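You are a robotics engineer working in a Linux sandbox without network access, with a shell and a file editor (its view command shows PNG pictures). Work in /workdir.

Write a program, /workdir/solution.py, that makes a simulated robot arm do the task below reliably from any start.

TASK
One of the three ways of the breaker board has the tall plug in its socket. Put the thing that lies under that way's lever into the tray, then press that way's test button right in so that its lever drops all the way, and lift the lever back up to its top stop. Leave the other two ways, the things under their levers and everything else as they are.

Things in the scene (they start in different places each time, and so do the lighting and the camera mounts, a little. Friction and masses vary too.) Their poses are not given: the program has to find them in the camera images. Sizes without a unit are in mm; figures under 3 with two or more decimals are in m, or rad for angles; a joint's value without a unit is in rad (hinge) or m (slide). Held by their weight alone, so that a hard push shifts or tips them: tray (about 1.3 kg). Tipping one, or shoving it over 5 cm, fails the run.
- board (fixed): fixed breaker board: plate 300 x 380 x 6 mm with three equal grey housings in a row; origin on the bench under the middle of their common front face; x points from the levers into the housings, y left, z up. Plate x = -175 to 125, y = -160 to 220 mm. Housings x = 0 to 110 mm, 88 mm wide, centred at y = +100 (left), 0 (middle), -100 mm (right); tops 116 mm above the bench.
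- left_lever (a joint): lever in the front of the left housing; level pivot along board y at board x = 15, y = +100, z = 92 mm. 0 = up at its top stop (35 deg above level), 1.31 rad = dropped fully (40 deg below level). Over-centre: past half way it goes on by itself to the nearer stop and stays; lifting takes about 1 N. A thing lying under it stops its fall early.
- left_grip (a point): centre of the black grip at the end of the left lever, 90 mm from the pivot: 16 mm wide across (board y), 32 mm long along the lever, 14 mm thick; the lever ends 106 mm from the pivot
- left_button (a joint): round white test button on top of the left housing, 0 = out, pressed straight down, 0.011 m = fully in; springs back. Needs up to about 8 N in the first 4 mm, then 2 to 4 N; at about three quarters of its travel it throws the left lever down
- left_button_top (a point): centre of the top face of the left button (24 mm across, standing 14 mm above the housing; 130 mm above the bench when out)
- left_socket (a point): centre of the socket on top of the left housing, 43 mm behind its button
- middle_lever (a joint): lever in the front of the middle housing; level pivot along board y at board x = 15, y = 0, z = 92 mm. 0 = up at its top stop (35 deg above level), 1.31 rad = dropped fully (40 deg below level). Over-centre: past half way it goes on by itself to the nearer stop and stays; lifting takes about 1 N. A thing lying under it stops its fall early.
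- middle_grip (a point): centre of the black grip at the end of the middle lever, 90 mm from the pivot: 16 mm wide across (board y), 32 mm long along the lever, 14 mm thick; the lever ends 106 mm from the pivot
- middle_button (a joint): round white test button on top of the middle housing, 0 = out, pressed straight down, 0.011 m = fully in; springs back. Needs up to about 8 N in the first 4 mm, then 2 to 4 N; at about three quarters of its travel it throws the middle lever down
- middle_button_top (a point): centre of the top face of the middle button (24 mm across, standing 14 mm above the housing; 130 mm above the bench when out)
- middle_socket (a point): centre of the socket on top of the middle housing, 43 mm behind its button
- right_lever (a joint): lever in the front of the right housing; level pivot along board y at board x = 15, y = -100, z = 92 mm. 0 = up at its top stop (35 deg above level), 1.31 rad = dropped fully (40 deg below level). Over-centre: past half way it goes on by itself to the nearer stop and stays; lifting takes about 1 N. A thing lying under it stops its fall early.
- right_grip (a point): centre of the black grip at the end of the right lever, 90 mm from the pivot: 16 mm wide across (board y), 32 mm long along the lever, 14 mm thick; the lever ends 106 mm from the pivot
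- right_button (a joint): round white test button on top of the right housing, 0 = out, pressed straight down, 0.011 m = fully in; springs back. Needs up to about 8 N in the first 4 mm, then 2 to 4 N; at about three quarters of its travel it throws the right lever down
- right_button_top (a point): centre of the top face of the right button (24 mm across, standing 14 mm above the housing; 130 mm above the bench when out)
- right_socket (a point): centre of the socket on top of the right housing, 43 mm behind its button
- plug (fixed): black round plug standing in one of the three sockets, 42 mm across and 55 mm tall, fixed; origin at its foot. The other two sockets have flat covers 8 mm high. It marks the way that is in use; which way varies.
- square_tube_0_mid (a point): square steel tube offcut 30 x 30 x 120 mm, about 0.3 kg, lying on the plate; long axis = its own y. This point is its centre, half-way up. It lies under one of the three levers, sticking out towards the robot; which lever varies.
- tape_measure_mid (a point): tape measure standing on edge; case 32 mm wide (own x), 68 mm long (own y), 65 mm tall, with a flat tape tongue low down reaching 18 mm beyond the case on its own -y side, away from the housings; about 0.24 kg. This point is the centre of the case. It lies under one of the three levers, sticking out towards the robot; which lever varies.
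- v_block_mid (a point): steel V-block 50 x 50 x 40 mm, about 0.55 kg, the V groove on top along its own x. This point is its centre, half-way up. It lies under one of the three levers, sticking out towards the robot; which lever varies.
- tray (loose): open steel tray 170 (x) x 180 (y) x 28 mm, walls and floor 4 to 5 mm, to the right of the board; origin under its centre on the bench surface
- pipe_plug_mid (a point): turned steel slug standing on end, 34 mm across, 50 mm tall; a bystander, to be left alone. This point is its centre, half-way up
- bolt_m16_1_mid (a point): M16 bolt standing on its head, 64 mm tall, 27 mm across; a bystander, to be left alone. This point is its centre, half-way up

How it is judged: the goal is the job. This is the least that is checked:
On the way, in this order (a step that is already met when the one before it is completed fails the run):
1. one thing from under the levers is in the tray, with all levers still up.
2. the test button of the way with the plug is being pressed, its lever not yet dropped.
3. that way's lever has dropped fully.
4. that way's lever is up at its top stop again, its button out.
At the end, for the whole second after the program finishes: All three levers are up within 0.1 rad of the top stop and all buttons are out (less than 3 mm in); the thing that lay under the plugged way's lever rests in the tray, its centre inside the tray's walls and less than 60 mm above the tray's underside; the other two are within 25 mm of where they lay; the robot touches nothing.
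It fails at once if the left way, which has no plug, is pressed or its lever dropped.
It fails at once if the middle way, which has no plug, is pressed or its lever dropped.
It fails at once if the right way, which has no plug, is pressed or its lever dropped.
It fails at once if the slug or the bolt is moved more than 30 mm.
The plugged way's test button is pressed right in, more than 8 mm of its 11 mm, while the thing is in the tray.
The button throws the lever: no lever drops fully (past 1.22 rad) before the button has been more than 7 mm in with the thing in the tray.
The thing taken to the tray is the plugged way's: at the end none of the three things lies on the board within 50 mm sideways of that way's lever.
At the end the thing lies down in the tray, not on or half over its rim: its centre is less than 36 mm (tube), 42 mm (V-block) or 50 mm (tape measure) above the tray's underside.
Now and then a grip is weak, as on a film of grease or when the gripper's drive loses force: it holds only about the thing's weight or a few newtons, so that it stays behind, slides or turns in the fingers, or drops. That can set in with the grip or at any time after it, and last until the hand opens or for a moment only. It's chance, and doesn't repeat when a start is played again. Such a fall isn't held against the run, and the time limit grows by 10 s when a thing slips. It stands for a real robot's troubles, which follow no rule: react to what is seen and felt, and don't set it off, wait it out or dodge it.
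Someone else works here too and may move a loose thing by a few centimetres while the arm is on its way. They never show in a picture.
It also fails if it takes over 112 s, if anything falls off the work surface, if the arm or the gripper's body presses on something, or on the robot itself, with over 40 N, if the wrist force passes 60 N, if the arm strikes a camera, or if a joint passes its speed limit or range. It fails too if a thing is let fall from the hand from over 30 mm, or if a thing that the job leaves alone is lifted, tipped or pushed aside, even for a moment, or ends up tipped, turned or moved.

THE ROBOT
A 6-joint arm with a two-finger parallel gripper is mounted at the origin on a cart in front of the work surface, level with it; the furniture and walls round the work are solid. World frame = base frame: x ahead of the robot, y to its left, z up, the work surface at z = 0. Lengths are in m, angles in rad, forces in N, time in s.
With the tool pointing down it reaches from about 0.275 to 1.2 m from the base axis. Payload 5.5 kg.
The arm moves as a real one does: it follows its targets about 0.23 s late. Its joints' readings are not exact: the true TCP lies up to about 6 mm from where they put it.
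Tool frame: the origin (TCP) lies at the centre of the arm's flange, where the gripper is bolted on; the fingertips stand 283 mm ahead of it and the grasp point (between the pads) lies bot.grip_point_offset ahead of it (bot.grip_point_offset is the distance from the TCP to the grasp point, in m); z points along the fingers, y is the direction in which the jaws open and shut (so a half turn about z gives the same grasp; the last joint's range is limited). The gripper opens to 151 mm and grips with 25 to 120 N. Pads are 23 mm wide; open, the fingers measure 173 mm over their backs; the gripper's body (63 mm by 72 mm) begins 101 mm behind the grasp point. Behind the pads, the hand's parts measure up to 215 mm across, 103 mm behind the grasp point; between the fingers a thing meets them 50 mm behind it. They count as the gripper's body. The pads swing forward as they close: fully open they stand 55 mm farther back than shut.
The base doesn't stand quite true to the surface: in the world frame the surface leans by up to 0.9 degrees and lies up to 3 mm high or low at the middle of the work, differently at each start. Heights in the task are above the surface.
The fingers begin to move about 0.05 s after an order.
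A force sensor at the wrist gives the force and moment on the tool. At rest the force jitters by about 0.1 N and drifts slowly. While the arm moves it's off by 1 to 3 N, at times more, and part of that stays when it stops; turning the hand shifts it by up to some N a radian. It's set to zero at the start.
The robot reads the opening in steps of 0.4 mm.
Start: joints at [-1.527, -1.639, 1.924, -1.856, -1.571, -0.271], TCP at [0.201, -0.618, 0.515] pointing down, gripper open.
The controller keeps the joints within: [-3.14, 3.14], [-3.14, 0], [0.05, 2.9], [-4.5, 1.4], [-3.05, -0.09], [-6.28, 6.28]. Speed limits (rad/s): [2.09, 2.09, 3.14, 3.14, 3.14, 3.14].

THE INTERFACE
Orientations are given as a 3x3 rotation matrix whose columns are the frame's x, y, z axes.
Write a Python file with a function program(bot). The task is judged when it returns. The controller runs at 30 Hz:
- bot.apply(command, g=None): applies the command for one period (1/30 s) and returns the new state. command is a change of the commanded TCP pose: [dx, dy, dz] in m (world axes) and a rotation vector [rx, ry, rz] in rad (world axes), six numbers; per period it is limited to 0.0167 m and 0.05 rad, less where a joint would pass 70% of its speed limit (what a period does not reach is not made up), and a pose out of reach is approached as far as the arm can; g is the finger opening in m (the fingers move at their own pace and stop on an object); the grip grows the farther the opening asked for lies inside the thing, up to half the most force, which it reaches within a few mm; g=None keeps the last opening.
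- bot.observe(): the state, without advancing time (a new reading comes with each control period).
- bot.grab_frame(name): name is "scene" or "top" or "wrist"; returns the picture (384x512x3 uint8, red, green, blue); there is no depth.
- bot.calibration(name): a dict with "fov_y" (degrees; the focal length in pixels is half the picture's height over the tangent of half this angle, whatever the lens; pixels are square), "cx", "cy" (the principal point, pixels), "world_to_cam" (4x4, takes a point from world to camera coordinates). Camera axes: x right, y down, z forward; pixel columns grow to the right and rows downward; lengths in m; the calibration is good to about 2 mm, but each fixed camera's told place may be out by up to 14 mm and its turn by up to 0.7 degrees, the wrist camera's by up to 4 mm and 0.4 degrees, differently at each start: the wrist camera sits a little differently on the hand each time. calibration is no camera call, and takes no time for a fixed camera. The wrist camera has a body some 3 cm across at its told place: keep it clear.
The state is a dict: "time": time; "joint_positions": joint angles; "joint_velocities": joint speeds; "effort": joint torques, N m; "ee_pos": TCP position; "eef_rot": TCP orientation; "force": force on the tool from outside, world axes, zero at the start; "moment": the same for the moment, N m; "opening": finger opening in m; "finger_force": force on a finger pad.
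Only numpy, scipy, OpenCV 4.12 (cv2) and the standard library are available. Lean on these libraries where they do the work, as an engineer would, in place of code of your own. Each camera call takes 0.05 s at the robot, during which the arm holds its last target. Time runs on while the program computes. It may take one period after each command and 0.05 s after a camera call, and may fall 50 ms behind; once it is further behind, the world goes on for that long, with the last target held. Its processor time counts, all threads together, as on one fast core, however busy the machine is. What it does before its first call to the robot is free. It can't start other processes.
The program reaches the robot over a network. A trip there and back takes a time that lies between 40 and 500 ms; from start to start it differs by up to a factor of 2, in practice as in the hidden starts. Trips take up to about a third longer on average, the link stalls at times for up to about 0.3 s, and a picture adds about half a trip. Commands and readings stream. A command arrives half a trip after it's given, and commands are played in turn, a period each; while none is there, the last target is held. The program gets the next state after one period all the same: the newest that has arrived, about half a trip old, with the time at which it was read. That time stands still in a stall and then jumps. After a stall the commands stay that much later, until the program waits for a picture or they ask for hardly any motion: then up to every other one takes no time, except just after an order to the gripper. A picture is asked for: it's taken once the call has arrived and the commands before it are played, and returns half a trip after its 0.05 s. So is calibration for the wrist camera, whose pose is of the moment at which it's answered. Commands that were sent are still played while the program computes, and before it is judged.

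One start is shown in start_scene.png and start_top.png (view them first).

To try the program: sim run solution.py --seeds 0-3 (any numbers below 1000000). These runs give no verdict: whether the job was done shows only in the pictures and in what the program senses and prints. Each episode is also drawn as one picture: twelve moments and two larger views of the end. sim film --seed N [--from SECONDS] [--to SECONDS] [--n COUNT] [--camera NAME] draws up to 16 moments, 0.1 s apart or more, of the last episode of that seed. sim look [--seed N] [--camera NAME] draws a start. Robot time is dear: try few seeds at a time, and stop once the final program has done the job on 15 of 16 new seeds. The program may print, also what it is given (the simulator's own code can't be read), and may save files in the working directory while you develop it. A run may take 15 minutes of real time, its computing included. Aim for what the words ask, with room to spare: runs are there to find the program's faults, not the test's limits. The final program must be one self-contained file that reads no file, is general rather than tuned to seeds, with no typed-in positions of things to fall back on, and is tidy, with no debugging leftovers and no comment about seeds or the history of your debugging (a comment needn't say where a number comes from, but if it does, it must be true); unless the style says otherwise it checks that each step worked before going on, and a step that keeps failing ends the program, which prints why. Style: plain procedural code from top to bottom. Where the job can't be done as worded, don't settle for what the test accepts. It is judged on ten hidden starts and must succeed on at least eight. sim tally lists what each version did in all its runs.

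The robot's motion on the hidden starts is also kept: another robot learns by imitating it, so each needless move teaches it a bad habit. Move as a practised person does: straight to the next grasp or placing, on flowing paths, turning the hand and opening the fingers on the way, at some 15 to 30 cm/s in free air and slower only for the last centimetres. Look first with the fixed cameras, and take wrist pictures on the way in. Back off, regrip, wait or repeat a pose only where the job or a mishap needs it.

View /workdir/start_scene.png

View /workdir/start_top.png

```bash
cd /workdir; ls -la; sim --help; sim run --help; sim look --help; sim film --help; nproc; python3 -c "import cv2,scipy,numpy;print(cv2.__version__,scipy.__version__,numpy.__version__)"
```

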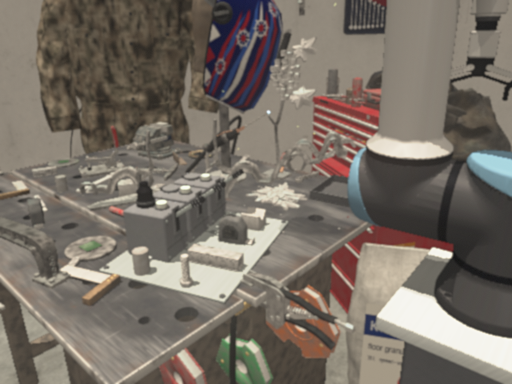

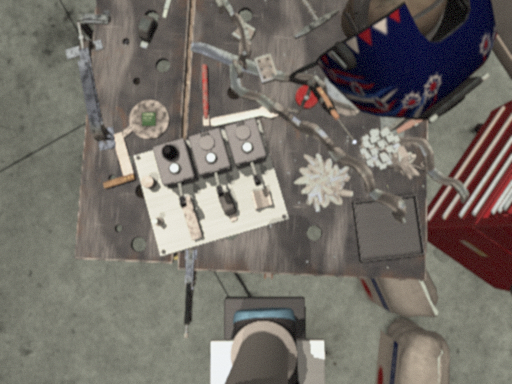

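```text
total 616
drwxr-xr-x  3 agent agent   4096 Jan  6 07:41 .
drwxr-xr-x 23 root  root    4096 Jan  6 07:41 ..
drwxr-xr-x  2 agent agent   4096 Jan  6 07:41 pics
-rw-r--r--  1 agent agent 268396 Jan  1  1970 start_scene.png
-rw-r--r--  1 agent agent 345967 Jan  1  1970 start_top.png
usage: sim [-h] {run,look,film,tally} ...

positional arguments:
  {run,look,film,tally}

options:
  -h, --help            show this help message and exit
usage: sim run [-h] [--seeds SEEDS] [--film] program

positional arguments:
  program

options:
  -h, --help     show this help message and exit
  --seeds SEEDS
  --film
usage: sim look [-h] [--seed SEED] [--camera CAMERA]

options:
  -h, --help       show this help message and exit
  --seed SEED
  --camera CAMERA
usage: sim film [-h] [--seed SEED] [--from START] [--to STOP] [--n N]
                [--camera CAMERA]

options:
  -h, --help       show this help message and exit
  --seed SEED
  --from START
  --to STOP
  --n N
  --camera CAMERA
4
4.12.0 1.16.1 2.3.5
```

```bash
cd /workdir; mkdir -p d; cat > grab.py <<'E'
import numpy as np, pickle, time, os, glob
def program(bot):
    s=bot.observe()
    out={'s':s,'off':bot.grip_point_offset}
    for n in ['top','scene','wrist']:
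        out[n]=bot.grab_frame(n); out[n+'_c']=bot.calibration(n)
    k=len(glob.glob('d/s*.pkl'))
    print(k,s,bot.grip_point_offset, [out[n+'_c'] for n in ['top','scene','wrist']], dir(bot))
    pickle.dump(out,open('d/s%03d.pkl'%k,'wb'))
E
time sim run grab.py --seeds 0; ls pics d; time sim look --seed 1; sim tally
```

```text
seed 0: ran (2.34 s)
  peaks (forces smoothed over 0.04 s; joint_speed as a share of its limit): {'wrist_N': 0.03, 'joint_speed': 0.0}
  printed:
    0 {'time': 0.0, 'joint_positions': array([-1.52701979, -1.63871082,  1.92423794, -1.85629248, -1.57079879,
           -0.27105178]), 'joint_velocities': array([ 8.16194072e-04, -6.75120201e-04, -2.56640270e-03, -9.96256922e-04,
           -2.25821143e-03, -1.15040379e-05]), 'effort': array([-2.67619705e-01, -3.97929743e+01, -4.72816125e+01, -4.54434093e+00,
            9.01864504e-03,  4.58841563e-03]), 'ee_pos': array([ 0.20124058, -0.61806423,  0.51519141]), 'eef_rot': array([[ 3.09653229e-01, -9.50849556e-01, -3.81138483e-06],
           [-9.50849555e-01, -3.09653229e-01,  3.08337516e-05],
           [-3.04984667e-05, -5.92371720e-06, -1.00000000e+00]]), 'force': array([0., 0., 0.]), 'moment': array([-2.81595357e-05, -3.96213664e-04,  2.39673766e-04]), 'finger_force': 0.0, 'opening': 0.150822} 0.2652 [{'fov_y': 42.47482353994618, 'cx': 259.4241608148438, 'cy': 184.9294414464401, 'world_to_cam': array([[-0.00302783, -0.99997   , -0.00712936,  0.02136946],
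           [-0.99450828,  0.00375698, -0.10459047,  0.59829458],
           [ 0.10461412,  0.00677353, -0.99448982,  1.36610609],
           [ 0.        ,  0.        ,  0.        ,  1.        ]])}, {'fov_y': 49.91576504206072, 'cx': 248.57239355104525, 'cy': 182.48455742171174, 'world_to_cam': array([[-0.78118968, -0.62355392, -0.0303841 ,  0.42082401],
           [-0.18684227,  0.27996065, -0.94165386,  0.20601153],
           [ 0.59567831, -0.72993325, -0.3352086 ,  0.72903568],
           [ 0.        ,  0.        ,  0.        ,  1.        ]])}, {'fov_y': 63.775199183025975, 'cx': 258.9468772032869, 'cy': 188.25070429237647, 'world_to_cam': array([[-9.50662840e-01, -3.10225562e-01,  5.14887741e-04,
            -1.16560338e-03],
           [-2.93339499e-01,  8.99454415e-01,  3.23934706e-01,
             5.51744137e-01],
           [-1.00955944e-01,  3.07801651e-01, -9.46079300e-01,
             6.69139004e-01],
           [ 0.00000000e+00,  0.00000000e+00,  0.00000000e+00,
             1.00000000e+00]])}] ['PlanningError', '__class__', '__delattr__', '__dict__', '__dir__', '__doc__', '__eq__', '__format__', '__ge__', '__getattribute__', '__getstate__', '__gt__', '__hash__', '__init__', '__init_subclass__', '__le__', '__lt__', '__module__', '__ne__', '__new__', '__reduce__', '__reduce_ex__', '__repr__', '__setattr__', '__sizeof__', '__str__', '__subclasshook__', '__weakref__', 'apply', 'calibration', 'grab_frame', 'grip_point_offset', 'observe']
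1 run
d:
s000.pkl

pics:
picture: /workdir/pics/look_1.png
version 1, grab.py: 1 runs, on seeds 0; peak wrist force 0 N, highest fall 0 mm, largest shift of a thing to be left alone 0 mm
The program as it stands hasn't run.

real	0m5.797s
user	0m0.023s
sys	0m0.004s

real	0m2.289s
user	0m0.022s
sys	0m0.005s
```

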